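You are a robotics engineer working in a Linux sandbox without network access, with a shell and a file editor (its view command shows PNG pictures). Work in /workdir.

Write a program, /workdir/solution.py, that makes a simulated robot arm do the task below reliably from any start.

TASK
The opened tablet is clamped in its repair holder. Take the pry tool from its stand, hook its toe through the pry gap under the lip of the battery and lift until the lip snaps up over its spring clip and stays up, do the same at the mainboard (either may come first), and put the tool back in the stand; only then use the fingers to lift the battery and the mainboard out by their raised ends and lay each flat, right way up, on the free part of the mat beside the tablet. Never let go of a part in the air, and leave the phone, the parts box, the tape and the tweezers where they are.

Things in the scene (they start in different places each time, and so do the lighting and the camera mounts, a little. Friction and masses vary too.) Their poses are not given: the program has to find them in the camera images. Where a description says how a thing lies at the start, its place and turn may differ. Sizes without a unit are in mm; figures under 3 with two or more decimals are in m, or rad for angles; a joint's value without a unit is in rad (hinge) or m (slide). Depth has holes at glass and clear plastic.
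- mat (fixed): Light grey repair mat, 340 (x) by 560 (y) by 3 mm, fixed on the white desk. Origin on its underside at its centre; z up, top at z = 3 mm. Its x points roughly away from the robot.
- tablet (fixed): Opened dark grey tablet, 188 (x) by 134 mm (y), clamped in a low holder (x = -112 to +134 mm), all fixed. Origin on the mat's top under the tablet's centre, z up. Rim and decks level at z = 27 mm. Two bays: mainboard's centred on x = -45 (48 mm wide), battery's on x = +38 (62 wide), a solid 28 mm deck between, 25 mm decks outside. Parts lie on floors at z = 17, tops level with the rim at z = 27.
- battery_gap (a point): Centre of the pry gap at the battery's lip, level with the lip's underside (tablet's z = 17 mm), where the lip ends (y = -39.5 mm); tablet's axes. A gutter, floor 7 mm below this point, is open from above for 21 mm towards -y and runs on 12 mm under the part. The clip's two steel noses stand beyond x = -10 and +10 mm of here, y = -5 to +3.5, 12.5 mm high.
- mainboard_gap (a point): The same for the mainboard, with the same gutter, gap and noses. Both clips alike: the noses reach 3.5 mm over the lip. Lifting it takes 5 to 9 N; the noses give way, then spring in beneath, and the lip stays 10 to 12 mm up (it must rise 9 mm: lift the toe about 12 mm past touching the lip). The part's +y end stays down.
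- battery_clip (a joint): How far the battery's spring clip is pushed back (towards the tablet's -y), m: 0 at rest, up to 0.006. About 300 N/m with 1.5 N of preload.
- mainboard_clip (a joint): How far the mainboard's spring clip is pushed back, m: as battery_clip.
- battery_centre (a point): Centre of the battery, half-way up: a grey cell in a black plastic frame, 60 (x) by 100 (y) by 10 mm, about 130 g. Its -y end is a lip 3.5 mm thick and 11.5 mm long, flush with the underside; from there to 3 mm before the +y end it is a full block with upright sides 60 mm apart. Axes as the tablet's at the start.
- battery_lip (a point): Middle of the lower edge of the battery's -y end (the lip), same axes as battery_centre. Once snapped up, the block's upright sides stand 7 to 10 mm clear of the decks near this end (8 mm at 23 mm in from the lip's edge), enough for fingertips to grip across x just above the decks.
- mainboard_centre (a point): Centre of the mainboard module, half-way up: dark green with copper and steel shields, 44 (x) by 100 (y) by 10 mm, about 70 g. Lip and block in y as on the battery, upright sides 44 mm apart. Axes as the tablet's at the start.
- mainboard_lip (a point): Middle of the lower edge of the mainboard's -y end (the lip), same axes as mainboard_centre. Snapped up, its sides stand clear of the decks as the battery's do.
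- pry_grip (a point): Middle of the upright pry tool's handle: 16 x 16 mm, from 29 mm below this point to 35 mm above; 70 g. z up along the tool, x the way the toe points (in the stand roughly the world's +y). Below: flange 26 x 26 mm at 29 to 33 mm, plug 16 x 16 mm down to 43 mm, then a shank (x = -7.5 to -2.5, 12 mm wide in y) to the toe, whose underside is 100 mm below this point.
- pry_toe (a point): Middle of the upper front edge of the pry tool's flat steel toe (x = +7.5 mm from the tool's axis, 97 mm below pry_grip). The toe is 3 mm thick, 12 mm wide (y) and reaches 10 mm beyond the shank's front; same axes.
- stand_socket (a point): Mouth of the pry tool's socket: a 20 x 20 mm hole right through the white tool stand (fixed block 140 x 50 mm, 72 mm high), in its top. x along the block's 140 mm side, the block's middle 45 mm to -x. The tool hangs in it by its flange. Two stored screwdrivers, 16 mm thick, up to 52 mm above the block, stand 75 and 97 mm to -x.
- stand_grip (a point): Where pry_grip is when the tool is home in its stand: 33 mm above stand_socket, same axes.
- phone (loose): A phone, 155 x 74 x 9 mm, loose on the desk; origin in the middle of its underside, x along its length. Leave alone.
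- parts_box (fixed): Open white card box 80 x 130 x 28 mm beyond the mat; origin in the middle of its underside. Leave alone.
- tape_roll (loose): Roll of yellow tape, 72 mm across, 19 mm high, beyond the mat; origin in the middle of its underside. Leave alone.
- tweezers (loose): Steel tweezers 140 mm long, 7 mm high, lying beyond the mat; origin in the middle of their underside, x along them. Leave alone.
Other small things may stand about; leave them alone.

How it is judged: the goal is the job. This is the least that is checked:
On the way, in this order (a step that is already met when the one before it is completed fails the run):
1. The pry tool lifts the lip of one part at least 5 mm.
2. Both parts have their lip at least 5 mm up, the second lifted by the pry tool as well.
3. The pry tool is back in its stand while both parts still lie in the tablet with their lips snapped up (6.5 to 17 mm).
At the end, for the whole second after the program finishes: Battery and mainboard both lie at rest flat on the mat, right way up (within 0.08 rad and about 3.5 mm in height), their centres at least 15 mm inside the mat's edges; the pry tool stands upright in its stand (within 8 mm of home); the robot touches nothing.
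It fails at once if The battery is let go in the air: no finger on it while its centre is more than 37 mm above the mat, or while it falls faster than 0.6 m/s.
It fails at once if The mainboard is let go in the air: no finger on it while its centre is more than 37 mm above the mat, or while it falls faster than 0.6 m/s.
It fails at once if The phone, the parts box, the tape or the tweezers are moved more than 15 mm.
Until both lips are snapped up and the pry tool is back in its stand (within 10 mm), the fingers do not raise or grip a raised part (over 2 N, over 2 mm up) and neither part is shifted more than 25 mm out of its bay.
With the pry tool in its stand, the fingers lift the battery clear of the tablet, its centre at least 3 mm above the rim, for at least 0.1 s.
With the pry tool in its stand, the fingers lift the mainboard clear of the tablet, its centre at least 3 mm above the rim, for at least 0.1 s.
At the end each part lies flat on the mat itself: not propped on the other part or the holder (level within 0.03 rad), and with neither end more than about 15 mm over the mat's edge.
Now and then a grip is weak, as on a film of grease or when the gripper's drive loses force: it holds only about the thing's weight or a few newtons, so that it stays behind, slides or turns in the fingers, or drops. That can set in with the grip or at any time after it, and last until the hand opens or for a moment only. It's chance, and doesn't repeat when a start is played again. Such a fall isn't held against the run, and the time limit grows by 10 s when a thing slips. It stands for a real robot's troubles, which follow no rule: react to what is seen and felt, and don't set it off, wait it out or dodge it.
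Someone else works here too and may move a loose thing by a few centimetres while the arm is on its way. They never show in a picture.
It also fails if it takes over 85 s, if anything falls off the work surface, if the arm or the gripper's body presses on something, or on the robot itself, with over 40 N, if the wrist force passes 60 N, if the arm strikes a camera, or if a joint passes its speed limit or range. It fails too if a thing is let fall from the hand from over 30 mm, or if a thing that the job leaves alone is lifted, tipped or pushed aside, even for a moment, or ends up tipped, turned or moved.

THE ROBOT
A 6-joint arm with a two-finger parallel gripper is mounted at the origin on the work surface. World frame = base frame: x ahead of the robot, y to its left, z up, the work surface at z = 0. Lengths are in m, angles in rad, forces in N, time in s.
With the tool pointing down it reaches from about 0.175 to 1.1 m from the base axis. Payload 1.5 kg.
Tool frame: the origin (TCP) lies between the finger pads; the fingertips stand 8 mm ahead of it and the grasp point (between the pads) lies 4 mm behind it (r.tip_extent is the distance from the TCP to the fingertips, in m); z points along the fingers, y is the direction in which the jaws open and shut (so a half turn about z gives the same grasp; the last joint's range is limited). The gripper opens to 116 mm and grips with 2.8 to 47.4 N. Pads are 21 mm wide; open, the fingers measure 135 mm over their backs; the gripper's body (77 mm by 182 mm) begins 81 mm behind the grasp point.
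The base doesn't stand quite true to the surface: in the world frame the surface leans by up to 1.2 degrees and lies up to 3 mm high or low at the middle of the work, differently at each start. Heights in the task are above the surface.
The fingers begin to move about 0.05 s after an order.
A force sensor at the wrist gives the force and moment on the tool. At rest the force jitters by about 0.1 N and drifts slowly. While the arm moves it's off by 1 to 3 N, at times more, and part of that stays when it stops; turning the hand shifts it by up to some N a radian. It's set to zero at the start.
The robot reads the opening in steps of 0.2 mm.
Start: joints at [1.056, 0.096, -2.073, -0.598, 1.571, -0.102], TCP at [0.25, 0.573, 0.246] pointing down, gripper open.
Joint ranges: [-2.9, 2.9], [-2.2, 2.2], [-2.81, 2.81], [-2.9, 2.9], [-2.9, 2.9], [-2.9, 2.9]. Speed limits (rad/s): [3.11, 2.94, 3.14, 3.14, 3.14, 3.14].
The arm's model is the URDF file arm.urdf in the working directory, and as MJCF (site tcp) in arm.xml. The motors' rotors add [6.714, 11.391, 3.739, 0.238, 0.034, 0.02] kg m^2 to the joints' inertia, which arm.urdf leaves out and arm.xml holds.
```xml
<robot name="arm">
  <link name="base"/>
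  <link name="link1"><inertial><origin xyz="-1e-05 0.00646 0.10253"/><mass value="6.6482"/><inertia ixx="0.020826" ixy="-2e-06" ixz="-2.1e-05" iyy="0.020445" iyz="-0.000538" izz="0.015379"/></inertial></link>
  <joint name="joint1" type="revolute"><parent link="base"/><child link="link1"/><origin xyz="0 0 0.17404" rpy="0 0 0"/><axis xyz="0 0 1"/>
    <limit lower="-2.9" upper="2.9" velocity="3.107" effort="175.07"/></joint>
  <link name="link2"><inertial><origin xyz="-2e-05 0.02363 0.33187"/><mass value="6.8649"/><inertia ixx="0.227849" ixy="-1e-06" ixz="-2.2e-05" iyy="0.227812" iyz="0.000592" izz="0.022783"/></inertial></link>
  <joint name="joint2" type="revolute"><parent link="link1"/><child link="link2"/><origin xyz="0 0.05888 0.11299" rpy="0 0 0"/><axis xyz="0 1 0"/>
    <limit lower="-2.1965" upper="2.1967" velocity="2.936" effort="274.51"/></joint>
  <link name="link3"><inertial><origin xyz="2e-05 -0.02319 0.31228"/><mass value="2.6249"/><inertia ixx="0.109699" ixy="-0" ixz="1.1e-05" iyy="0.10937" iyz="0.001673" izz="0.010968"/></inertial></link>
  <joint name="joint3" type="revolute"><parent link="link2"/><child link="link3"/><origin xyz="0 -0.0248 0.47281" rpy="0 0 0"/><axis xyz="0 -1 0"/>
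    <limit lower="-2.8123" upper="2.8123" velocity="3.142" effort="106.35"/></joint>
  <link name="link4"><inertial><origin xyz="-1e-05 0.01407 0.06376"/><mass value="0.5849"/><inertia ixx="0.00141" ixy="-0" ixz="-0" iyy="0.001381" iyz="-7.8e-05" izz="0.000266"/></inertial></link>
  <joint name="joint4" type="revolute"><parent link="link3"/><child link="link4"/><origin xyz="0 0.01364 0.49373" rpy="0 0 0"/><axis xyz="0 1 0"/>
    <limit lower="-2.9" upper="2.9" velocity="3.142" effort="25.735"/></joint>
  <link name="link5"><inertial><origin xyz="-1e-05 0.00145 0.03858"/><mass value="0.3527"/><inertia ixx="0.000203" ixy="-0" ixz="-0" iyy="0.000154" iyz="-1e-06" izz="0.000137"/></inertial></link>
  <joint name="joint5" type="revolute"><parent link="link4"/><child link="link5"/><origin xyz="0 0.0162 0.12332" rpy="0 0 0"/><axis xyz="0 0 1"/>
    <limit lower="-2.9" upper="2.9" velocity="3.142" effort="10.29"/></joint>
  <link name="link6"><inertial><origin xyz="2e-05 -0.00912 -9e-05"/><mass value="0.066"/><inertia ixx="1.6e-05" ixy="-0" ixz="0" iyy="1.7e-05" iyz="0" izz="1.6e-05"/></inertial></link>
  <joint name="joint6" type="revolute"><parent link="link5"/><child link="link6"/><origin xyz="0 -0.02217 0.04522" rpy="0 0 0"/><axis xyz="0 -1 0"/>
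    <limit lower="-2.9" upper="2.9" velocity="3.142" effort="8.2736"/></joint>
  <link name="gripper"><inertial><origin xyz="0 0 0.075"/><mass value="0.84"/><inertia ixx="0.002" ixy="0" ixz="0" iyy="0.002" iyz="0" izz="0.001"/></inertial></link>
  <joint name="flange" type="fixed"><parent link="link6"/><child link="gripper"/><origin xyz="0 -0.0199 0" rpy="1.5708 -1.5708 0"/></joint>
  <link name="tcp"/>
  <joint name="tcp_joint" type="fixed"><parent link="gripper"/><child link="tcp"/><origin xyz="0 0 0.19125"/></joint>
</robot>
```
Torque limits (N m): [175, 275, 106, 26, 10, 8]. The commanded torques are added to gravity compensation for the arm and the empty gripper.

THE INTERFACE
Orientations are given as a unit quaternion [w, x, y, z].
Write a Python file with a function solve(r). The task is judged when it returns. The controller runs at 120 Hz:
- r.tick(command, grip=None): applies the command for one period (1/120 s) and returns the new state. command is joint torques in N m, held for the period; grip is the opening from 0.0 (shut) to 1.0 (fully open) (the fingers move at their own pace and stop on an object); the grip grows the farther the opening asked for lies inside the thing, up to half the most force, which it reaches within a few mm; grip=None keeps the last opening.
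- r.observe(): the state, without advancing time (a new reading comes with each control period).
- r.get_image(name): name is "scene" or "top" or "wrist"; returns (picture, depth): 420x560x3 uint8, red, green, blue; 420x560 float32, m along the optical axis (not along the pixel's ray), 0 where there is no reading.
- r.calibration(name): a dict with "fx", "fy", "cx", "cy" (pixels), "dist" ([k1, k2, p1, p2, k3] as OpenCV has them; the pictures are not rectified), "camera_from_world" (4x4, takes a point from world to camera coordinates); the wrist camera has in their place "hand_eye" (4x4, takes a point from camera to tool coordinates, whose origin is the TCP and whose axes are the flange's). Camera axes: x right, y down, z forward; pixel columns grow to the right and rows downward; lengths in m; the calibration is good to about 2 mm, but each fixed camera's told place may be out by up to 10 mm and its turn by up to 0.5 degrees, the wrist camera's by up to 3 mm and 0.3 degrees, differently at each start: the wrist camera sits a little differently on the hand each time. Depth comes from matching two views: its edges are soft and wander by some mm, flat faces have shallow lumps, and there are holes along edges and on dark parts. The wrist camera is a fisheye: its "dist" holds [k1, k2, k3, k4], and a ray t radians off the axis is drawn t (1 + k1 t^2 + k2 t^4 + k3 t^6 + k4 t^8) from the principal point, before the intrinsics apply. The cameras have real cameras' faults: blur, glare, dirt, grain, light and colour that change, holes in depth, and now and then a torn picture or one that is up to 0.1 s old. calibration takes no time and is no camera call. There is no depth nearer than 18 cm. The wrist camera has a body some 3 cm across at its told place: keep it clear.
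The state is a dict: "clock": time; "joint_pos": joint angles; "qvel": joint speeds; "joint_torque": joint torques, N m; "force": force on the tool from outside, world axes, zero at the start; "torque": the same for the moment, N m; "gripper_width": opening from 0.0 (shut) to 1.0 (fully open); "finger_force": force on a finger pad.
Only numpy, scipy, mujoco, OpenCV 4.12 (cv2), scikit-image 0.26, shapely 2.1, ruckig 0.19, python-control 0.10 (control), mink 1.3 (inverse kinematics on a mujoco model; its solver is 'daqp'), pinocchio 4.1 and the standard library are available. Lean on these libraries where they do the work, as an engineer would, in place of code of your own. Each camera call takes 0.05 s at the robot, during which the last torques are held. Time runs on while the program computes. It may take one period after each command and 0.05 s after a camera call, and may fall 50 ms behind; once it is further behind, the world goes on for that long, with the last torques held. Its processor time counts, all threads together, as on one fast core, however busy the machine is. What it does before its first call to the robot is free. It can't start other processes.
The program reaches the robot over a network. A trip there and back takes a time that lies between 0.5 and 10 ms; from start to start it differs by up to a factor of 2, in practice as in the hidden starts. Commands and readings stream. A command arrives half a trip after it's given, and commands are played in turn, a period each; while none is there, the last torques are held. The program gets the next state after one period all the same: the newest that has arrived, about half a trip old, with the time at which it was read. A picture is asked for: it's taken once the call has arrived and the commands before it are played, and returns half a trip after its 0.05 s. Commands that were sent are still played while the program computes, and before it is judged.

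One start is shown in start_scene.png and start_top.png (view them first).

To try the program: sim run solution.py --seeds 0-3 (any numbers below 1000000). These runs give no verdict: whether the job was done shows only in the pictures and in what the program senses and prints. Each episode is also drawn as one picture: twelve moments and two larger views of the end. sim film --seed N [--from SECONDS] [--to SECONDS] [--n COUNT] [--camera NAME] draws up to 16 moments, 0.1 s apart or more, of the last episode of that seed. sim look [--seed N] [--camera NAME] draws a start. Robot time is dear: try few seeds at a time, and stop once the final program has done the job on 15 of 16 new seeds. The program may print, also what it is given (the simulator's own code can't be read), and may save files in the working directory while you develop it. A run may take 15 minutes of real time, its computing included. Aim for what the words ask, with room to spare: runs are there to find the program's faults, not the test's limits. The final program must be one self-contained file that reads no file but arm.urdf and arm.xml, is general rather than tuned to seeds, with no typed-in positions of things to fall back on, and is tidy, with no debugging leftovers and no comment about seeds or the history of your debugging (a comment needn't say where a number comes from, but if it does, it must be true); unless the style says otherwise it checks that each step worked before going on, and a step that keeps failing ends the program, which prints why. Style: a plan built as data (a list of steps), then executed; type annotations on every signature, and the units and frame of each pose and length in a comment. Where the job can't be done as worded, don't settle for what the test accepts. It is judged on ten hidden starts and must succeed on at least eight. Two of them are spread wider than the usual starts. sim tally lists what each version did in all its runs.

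View /workdir/start_scene.png

View /workdir/start_top.png

```bash
cd /workdir; ls -la; cat arm.xml; sim --help; sim run --help; sim look --help; sim film --help; nproc; python -V
```

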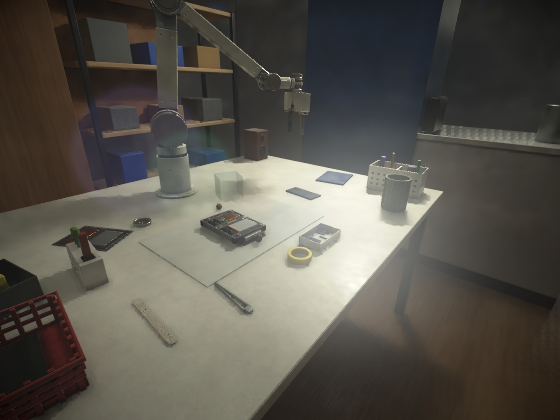

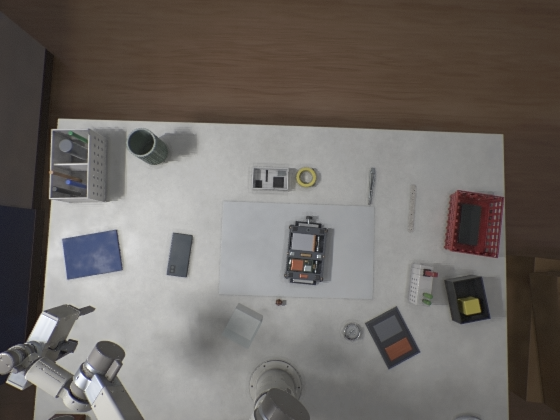

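```text
total 504
drwxr-xr-x  3 agent agent   4096 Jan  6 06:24 .
drwxr-xr-x 23 root  root    4096 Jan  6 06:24 ..
-rw-r--r--  1 agent agent   3054 Jan  1  1970 arm.urdf
-rw-r--r--  1 agent agent   2090 Jan  1  1970 arm.xml
drwxr-xr-x  2 agent agent   4096 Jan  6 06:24 pics
-rw-r--r--  1 agent agent 227305 Jan  1  1970 start_scene.png
-rw-r--r--  1 agent agent 263583 Jan  1  1970 start_top.png
<mujoco model="arm">
  <compiler angle="radian" eulerseq="XYZ"/>
  <worldbody>
    <body name="link1" pos="0 0 0.17404" euler="0 0 0">
      <joint name="joint1" axis="0 0 1" range="-2.9 2.9" armature="6.71"/>
      <inertial pos="-1e-05 0.00646 0.10253" mass="6.6482" fullinertia="0.020826 0.020445 0.015379 -2e-06 -2.1e-05 -0.000538"/>
      <body name="link2" pos="0 0.05888 0.11299" euler="0 0 0">
        <joint name="joint2" axis="0 1 0" range="-2.1965 2.1967" armature="11.4"/>
        <inertial pos="-2e-05 0.02363 0.33187" mass="6.8649" fullinertia="0.227849 0.227812 0.022783 -1e-06 -2.2e-05 0.000592"/>
        <body name="link3" pos="0 -0.0248 0.47281" euler="0 0 0">
          <joint name="joint3" axis="0 -1 0" range="-2.8123 2.8123" armature="3.74"/>
          <inertial pos="2e-05 -0.02319 0.31228" mass="2.6249" fullinertia="0.109699 0.10937 0.010968 -0 1.1e-05 0.001673"/>
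          <body name="link4" pos="0 0.01364 0.49373" euler="0 0 0">
            <joint name="joint4" axis="0 1 0" range="-2.9 2.9" armature="0.238"/>
            <inertial pos="-1e-05 0.01407 0.06376" mass="0.5849" fullinertia="0.00141 0.001381 0.000266 -0 -0 -7.8e-05"/>
            <body name="link5" pos="0 0.0162 0.12332" euler="0 0 0">
              <joint name="joint5" axis="0 0 1" range="-2.9 2.9" armature="0.034"/>
              <inertial pos="-1e-05 0.00145 0.03858" mass="0.3527" fullinertia="0.000203 0.000154 0.000137 -0 -0 -1e-06"/>
              <body name="link6" pos="0 -0.02217 0.04522" euler="0 0 0">
                <joint name="joint6" axis="0 -1 0" range="-2.9 2.9" armature="0.0198"/>
                <inertial pos="2e-05 -0.00912 -9e-05" mass="0.066" fullinertia="1.6e-05 1.7e-05 1.6e-05 -0 0 0"/>
                <body name="gripper" pos="0 -0.0199 0" euler="1.5708 -1.5708 0">
                  <inertial pos="0 0 0.075" mass="0.84" diaginertia="0.002 0.002 0.001"/>
                  <site name="tcp" pos="0 0 0.19125"/>
                </body>
              </body>
            </body>
          </body>
        </body>
      </body>
    </body>
  </worldbody>
</mujoco>usage: sim [-h] {run,look,film,tally} ...

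positional arguments:
  {run,look,film,tally}

options:
  -h, --help            show this help message and exit
usage: sim run [-h] [--seeds SEEDS] [--film] program

positional arguments:
  program

options:
  -h, --help     show this help message and exit
  --seeds SEEDS
  --film
usage: sim look [-h] [--seed SEED] [--camera CAMERA]

options:
  -h, --help       show this help message and exit
  --seed SEED
  --camera CAMERA
usage: sim film [-h] [--seed SEED] [--from START] [--to STOP] [--n N]
                [--camera CAMERA]

options:
  -h, --help       show this help message and exit
  --seed SEED
  --from START
  --to STOP
  --n N
  --camera CAMERA
4
Python 3.13.15
```

```bash
cd /workdir; for s in 0 1 2 3 4 5; do sim look --seed $s --camera top; done; sim look --seed 0 --camera wrist; ls pics; cat arm.urdf | head -20; python -c "import matplotlib; print(matplotlib.__version__)"; pip list 2>/dev/null
```

```text
picture: /workdir/pics/look_1.png
picture: /workdir/pics/look_2.png
picture: /workdir/pics/look_3.png
picture: /workdir/pics/look_4.png
picture: /workdir/pics/look_5.png
picture: /workdir/pics/look_6.png
picture: /workdir/pics/look_7.png
look_1.png
look_2.png
look_3.png
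look_4.png
look_5.png
look_6.png
look_7.png
<robot name="arm">
  <link name="base"/>
  <link name="link1"><inertial><origin xyz="-1e-05 0.00646 0.10253"/><mass value="6.6482"/><inertia ixx="0.020826" ixy="-2e-06" ixz="-2.1e-05" iyy="0.020445" iyz="-0.000538" izz="0.015379"/></inertial></link>
  <joint name="joint1" type="revolute"><parent link="base"/><child link="link1"/><origin xyz="0 0 0.17404" rpy="0 0 0"/><axis xyz="0 0 1"/>
    <limit lower="-2.9" upper="2.9" velocity="3.107" effort="175.07"/></joint>
  <link name="link2"><inertial><origin xyz="-2e-05 0.02363 0.33187"/><mass value="6.8649"/><inertia ixx="0.227849" ixy="-1e-06" ixz="-2.2e-05" iyy="0.227812" iyz="0.000592" izz="0.022783"/></inertial></link>
  <joint name="joint2" type="revolute"><parent link="link1"/><child link="link2"/><origin xyz="0 0.05888 0.11299" rpy="0 0 0"/><axis xyz="0 1 0"/>
    <limit lower="-2.1965" upper="2.1967" velocity="2.936" effort="274.51"/></joint>
  <link name="link3"><inertial><origin xyz="2e-05 -0.02319 0.31228"/><mass value="2.6249"/><inertia ixx="0.109699" ixy="-0" ixz="1.1e-05" iyy="0.10937" iyz="0.001673" izz="0.010968"/></inertial></link>
  <joint name="joint3" type="revolute"><parent link="link2"/><child link="link3"/><origin xyz="0 -0.0248 0.47281" rpy="0 0 0"/><axis xyz="0 -1 0"/>
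    <limit lower="-2.8123" upper="2.8123" velocity="3.142" effort="106.35"/></joint>
  <link name="link4"><inertial><origin xyz="-1e-05 0.01407 0.06376"/><mass value="0.5849"/><inertia ixx="0.00141" ixy="-0" ixz="-0" iyy="0.001381" iyz="-7.8e-05" izz="0.000266"/></inertial></link>
  <joint name="joint4" type="revolute"><parent link="link3"/><child link="link4"/><origin xyz="0 0.01364 0.49373" rpy="0 0 0"/><axis xyz="0 1 0"/>
    <limit lower="-2.9" upper="2.9" velocity="3.142" effort="25.735"/></joint>
  <link name="link5"><inertial><origin xyz="-1e-05 0.00145 0.03858"/><mass value="0.3527"/><inertia ixx="0.000203" ixy="-0" ixz="-0" iyy="0.000154" iyz="-1e-06" izz="0.000137"/></inertial></link>
  <joint name="joint5" type="revolute"><parent link="link4"/><child link="link5"/><origin xyz="0 0.0162 0.12332" rpy="0 0 0"/><axis xyz="0 0 1"/>
    <limit lower="-2.9" upper="2.9" velocity="3.142" effort="10.29"/></joint>
  <link name="link6"><inertial><origin xyz="2e-05 -0.00912 -9e-05"/><mass value="0.066"/><inertia ixx="1.6e-05" ixy="-0" ixz="0" iyy="1.7e-05" iyz="0" izz="1.6e-05"/></inertial></link>
  <joint name="joint6" type="revolute"><parent link="link5"/><child link="link6"/><origin xyz="0 -0.02217 0.04522" rpy="0 0 0"/><axis xyz="0 -1 0"/>
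    <limit lower="-2.9" upper="2.9" velocity="3.142" effort="8.2736"/></joint>
3.11.2
```

```bash
cd /workdir; python -c "
import cv2,numpy as np
ims=[cv2.imread(f'pics/look_{i}.png') for i in range(1,7)]
print([i.shape for i in ims])
cv2.imwrite('pics/m.png',np.vstack([np.hstack(ims[:3]),np.hstack(ims[3:])]))"
```

View /workdir/pics/m.png

View /workdir/pics/look_7.png

```text
[(420, 560, 3), (420, 560, 3), (420, 560, 3), (420, 560, 3), (420, 560, 3), (420, 560, 3)]
```

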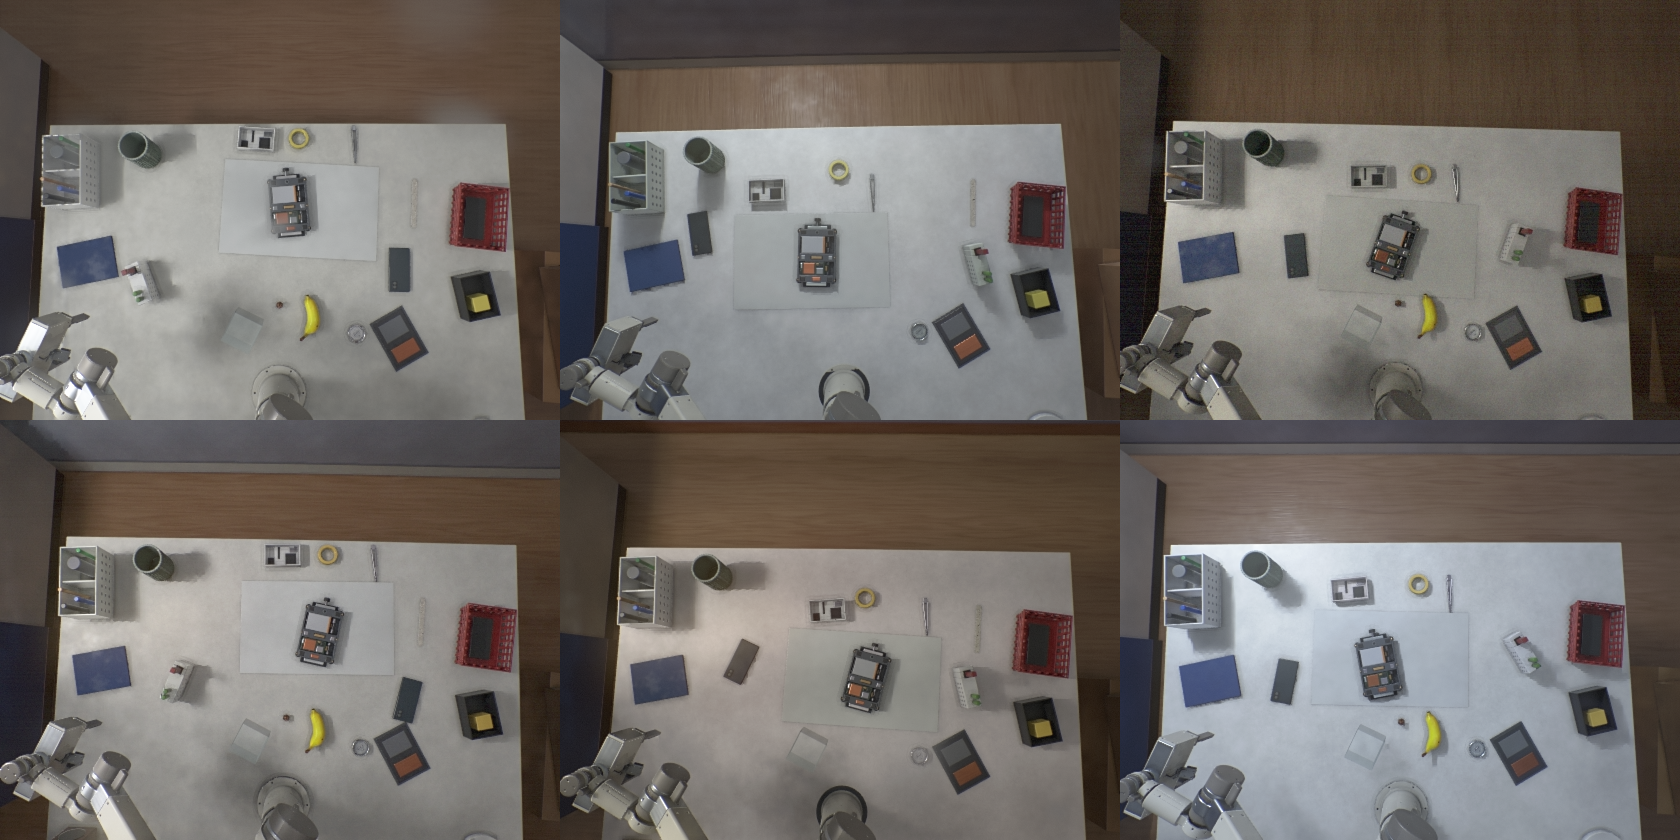

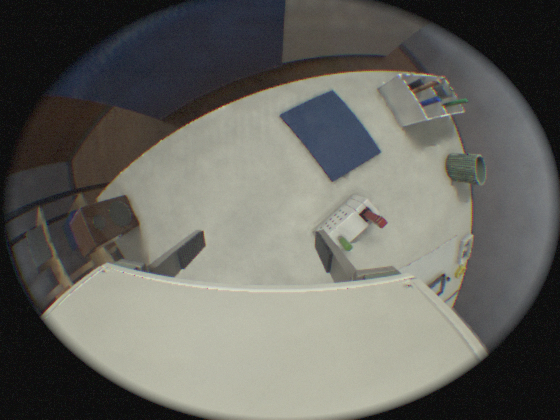

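```bash
cd /workdir; mkdir -p data dev; cat > dev/probe0.py <<'E'
import numpy as np, pickle, time, os
def solve(r):
    s=r.observe(); print(s, r.tip_extent, [a for a in dir(r) if not a.startswith('_')])
    d={'s':s}
    for n in ['top','scene','wrist']:
        d[n]=(r.calibration(n),[r.get_image(n) for _ in range(3)])
        print(n,r.calibration(n))
    print(r.observe())
    k=len([f for f in os.listdir('/workdir/data') if f.startswith('p0')])
    pickle.dump(d,open(f'/workdir/data/p0_{k}.pkl','wb'))
E
sim run dev/probe0.py --seeds 0-1; ls data pics
```

```text
seed 0: ran (1.77 s)
  peaks (forces smoothed over 0.04 s; joint_speed as a share of its limit): {'wrist_N': 0.03, 'joint_speed': 0.0}
  printed:
    {'clock': 0.0, 'joint_pos': array([ 1.05649987,  0.0960229 , -2.07382162, -0.59746754,  1.5708041 ,
           -0.10250409]), 'qvel': array([ 7.82515086e-04, -4.52648609e-04, -1.58063291e-03, -6.58516687e-04,
           -1.30300110e-03, -5.31940568e-05]), 'joint_torque': array([-4.91183948e-02, -2.08114300e+01,  1.62606089e+01, -2.36882825e+00,
           -9.30441899e-03,  3.92502996e-03]), 'force': array([0., 0., 0.]), 'torque': array([-6.79303086e-05, -9.55801144e-04,  5.78174052e-04]), 'finger_force': 0.0, 'gripper_width': 0.9995518014135494} 0.008 ['Unreachable', 'calibration', 'get_image', 'observe', 'tick', 'tip_extent']
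    top {'fx': 342.97375, 'fy': 342.57124999999996, 'cx': 283.70875, 'cy': 212.5975, 'dist': array([-5.293e-02,  5.821e-02,  7.000e-05,  2.400e-04, -1.911e-02]), 'camera_from_world': array([[-0.01019342, -0.99990456, -0.00932513, -0.01200076],
           [-0.99607235,  0.01097374, -0.08786046,  0.6267531 ],
           [ 0.08795441,  0.00839291, -0.99608914,  1.17816057],
           [ 0.        ,  0.        ,  0.        ,  1.        ]])}
    scene {'fx': 290.65555555555557, 'fy': 290.65555555555557, 'cx': 279.5, 'cy': 209.5, 'dist': array([ 0.001 , -0.0002,  0.    ,  0.    ,  0.    ]), 'camera_from_world': array([[ 0.79613717,  0.60506214,  0.00808762, -0.4809265 ],
           [ 0.26071143, -0.33091999, -0.90692972, -0.07836253],
           [-0.54607248,  0.724149  , -0.42120432,  1.33653082],
           [ 0.        ,  0.        ,  0.        ,  1.        ]])}
    wrist {'fx': 189.95666666666668, 'fy': 169.06166666666667, 'cx': 279.2025, 'cy': 213.96249999999998, 'dist': array([-0.01477, -0.03108,  0.00975, -0.00104]), 'hand_eye': array([[-4.95413427e-05, -9.70278745e-01, -2.41989989e-01,
             7.18684135e-02],
           [ 9.99999995e-01, -2.83571260e-05, -9.10245337e-05,
             2.37298035e-02],
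           [ 8.14570297e-05, -2.41989992e-01,  9.70278742e-01,
            -1.72079505e-01],
           [ 0.00000000e+00,  0.00000000e+00,  0.00000000e+00,
             1.00000000e+00]])}
    {'clock': 0.475, 'joint_pos': array([ 1.05650146,  0.09602029, -2.07382351, -0.59746992,  1.57080203,
           -0.10249823]), 'qvel': array([ 1.51674125e-04, -4.02714507e-04,  5.76121137e-05, -1.35598235e-03,
           -2.59619894e-04,  1.31316462e-03]), 'joint_torque': array([-5.56153346e-02, -2.08939980e+01,  1.63701863e+01, -2.41122359e+00,
           -1.31926958e-02,  3.27897945e-03]), 'force': array([ 0.00661897, -0.09156979, -0.10322963]), 'torque': array([-0.00116899,  0.02104119, -0.01151279]), 'finger_force': 0.0, 'gripper_width': 0.9995518014135494}
seed 1: ran (1.77 s)
  peaks (forces smoothed over 0.04 s; joint_speed as a share of its limit): {'wrist_N': 0.04, 'joint_speed': 0.0}
  printed:
    {'clock': 0.0, 'joint_pos': array([ 1.0565097 ,  0.09601111, -2.07383112, -0.59746791,  1.57080921,
           -0.1024987 ]), 'qvel': array([-2.93684146e-04,  3.06299827e-04, -1.35118601e-03, -7.35382743e-05,
            1.69426593e-03,  1.30775332e-03]), 'joint_torque': array([-3.52447097e-01, -2.02268127e+01,  1.64558821e+01, -2.38366279e+00,
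           -5.66445070e-03,  9.13849374e-03]), 'force': array([0., 0., 0.]), 'torque': array([0.01107828, 0.00738509, 0.00417442]), 'finger_force': 0.0, 'gripper_width': 0.9995518014135494} 0.008 ['Unreachable', 'calibration', 'get_image', 'observe', 'tick', 'tip_extent']
    top {'fx': 342.97375, 'fy': 342.57124999999996, 'cx': 283.70875, 'cy': 212.5975, 'dist': array([-5.293e-02,  5.821e-02,  7.000e-05,  2.400e-04, -1.911e-02]), 'camera_from_world': array([[-0.02004391, -0.99979164, -0.00386332,  0.0135583 ],
           [-0.99645025,  0.02029263, -0.08170128,  0.61823373],
           [ 0.08176266,  0.00221199, -0.99664937,  1.19888562],
           [ 0.        ,  0.        ,  0.        ,  1.        ]])}
    scene {'fx': 290.65555555555557, 'fy': 290.65555555555557, 'cx': 279.5, 'cy': 209.5, 'dist': array([ 0.001 , -0.0002,  0.    ,  0.    ,  0.    ]), 'camera_from_world': array([[ 0.8030607 ,  0.59588167, -0.00430657, -0.49034799],
           [ 0.22595618, -0.31118913, -0.92309541, -0.06584327],
           [-0.55139579,  0.74032855, -0.38454691,  1.33545362],
           [ 0.        ,  0.        ,  0.        ,  1.        ]])}
    wrist {'fx': 189.95666666666668, 'fy': 169.06166666666667, 'cx': 279.2025, 'cy': 213.96249999999998, 'dist': array([-0.01477, -0.03108,  0.00975, -0.00104]), 'hand_eye': array([[-4.95413427e-05, -9.70278745e-01, -2.41989989e-01,
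             7.18681788e-02],
           [ 9.99999995e-01, -2.83571260e-05, -9.10245337e-05,
             2.37322919e-02],
           [ 8.14570297e-05, -2.41989992e-01,  9.70278742e-01,
            -1.72076337e-01],
           [ 0.00000000e+00,  0.00000000e+00,  0.00000000e+00,
             1.00000000e+00]])}
    {'clock': 0.4667, 'joint_pos': array([ 1.05650986,  0.09601015, -2.07382793, -0.59746562,  1.57080841,
           -0.10249795]), 'qvel': array([-4.67971612e-04,  7.97175869e-04,  5.26412076e-04, -4.44163427e-04,
            5.92205905e-04,  3.89842210e-05]), 'joint_torque': array([-3.69429736e-01, -2.02980544e+01,  1.65541260e+01, -2.44062512e+00,
            3.51532210e-03,  5.88949193e-04]), 'force': array([-0.01729678,  0.09802407,  0.10275586]), 'torque': array([-0.00828487, -0.00559472,  0.0015853 ]), 'finger_force': 0.0, 'gripper_width': 0.9995518014135494}
2 run
data:
p0_0.pkl
p0_1.pkl

pics:
look_1.png
look_2.png
look_3.png
look_4.png
look_5.png
look_6.png
look_7.png
m.png
```

```bash
cd /workdir; cat > dev/v0.py <<'E'
import pickle,numpy as np,cv2,matplotlib; matplotlib.use('Agg'); import matplotlib.pyplot as plt
fig,ax=plt.subplots(2,2,figsize=(20,14))
for k in range(2):
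    d=pickle.load(open(f'data/p0_{k}.pkl','rb'))
    c,ims=d['top']; rgb,z=ims[0]
    K=np.array([[c['fx'],0,c['cx']],[0,c['fy'],c['cy']],[0,0,1]])
    u,v=np.meshgrid(np.arange(560.),np.arange(420.))
    n=cv2.undistortPoints(np.stack([u,v],-1).reshape(-1,1,2),K,c['dist']).reshape(420,560,2)
    P=np.dstack([n*z[...,None],z]); T=np.linalg.inv(c['camera_from_world']); W=P@T[:3,:3].T+T[:3,3]
    h=np.where(z>0,W[...,2],np.nan)
    ax[k,0].imshow(rgb[110:380,90:480]); m=ax[k,1].imshow(h[110:380,90:480],vmin=-.02,vmax=.14,cmap='turbo')
plt.tight_layout(); plt.savefig('pics/a.png',dpi=90)
E
python dev/v0.py
```

View /workdir/pics/a.png

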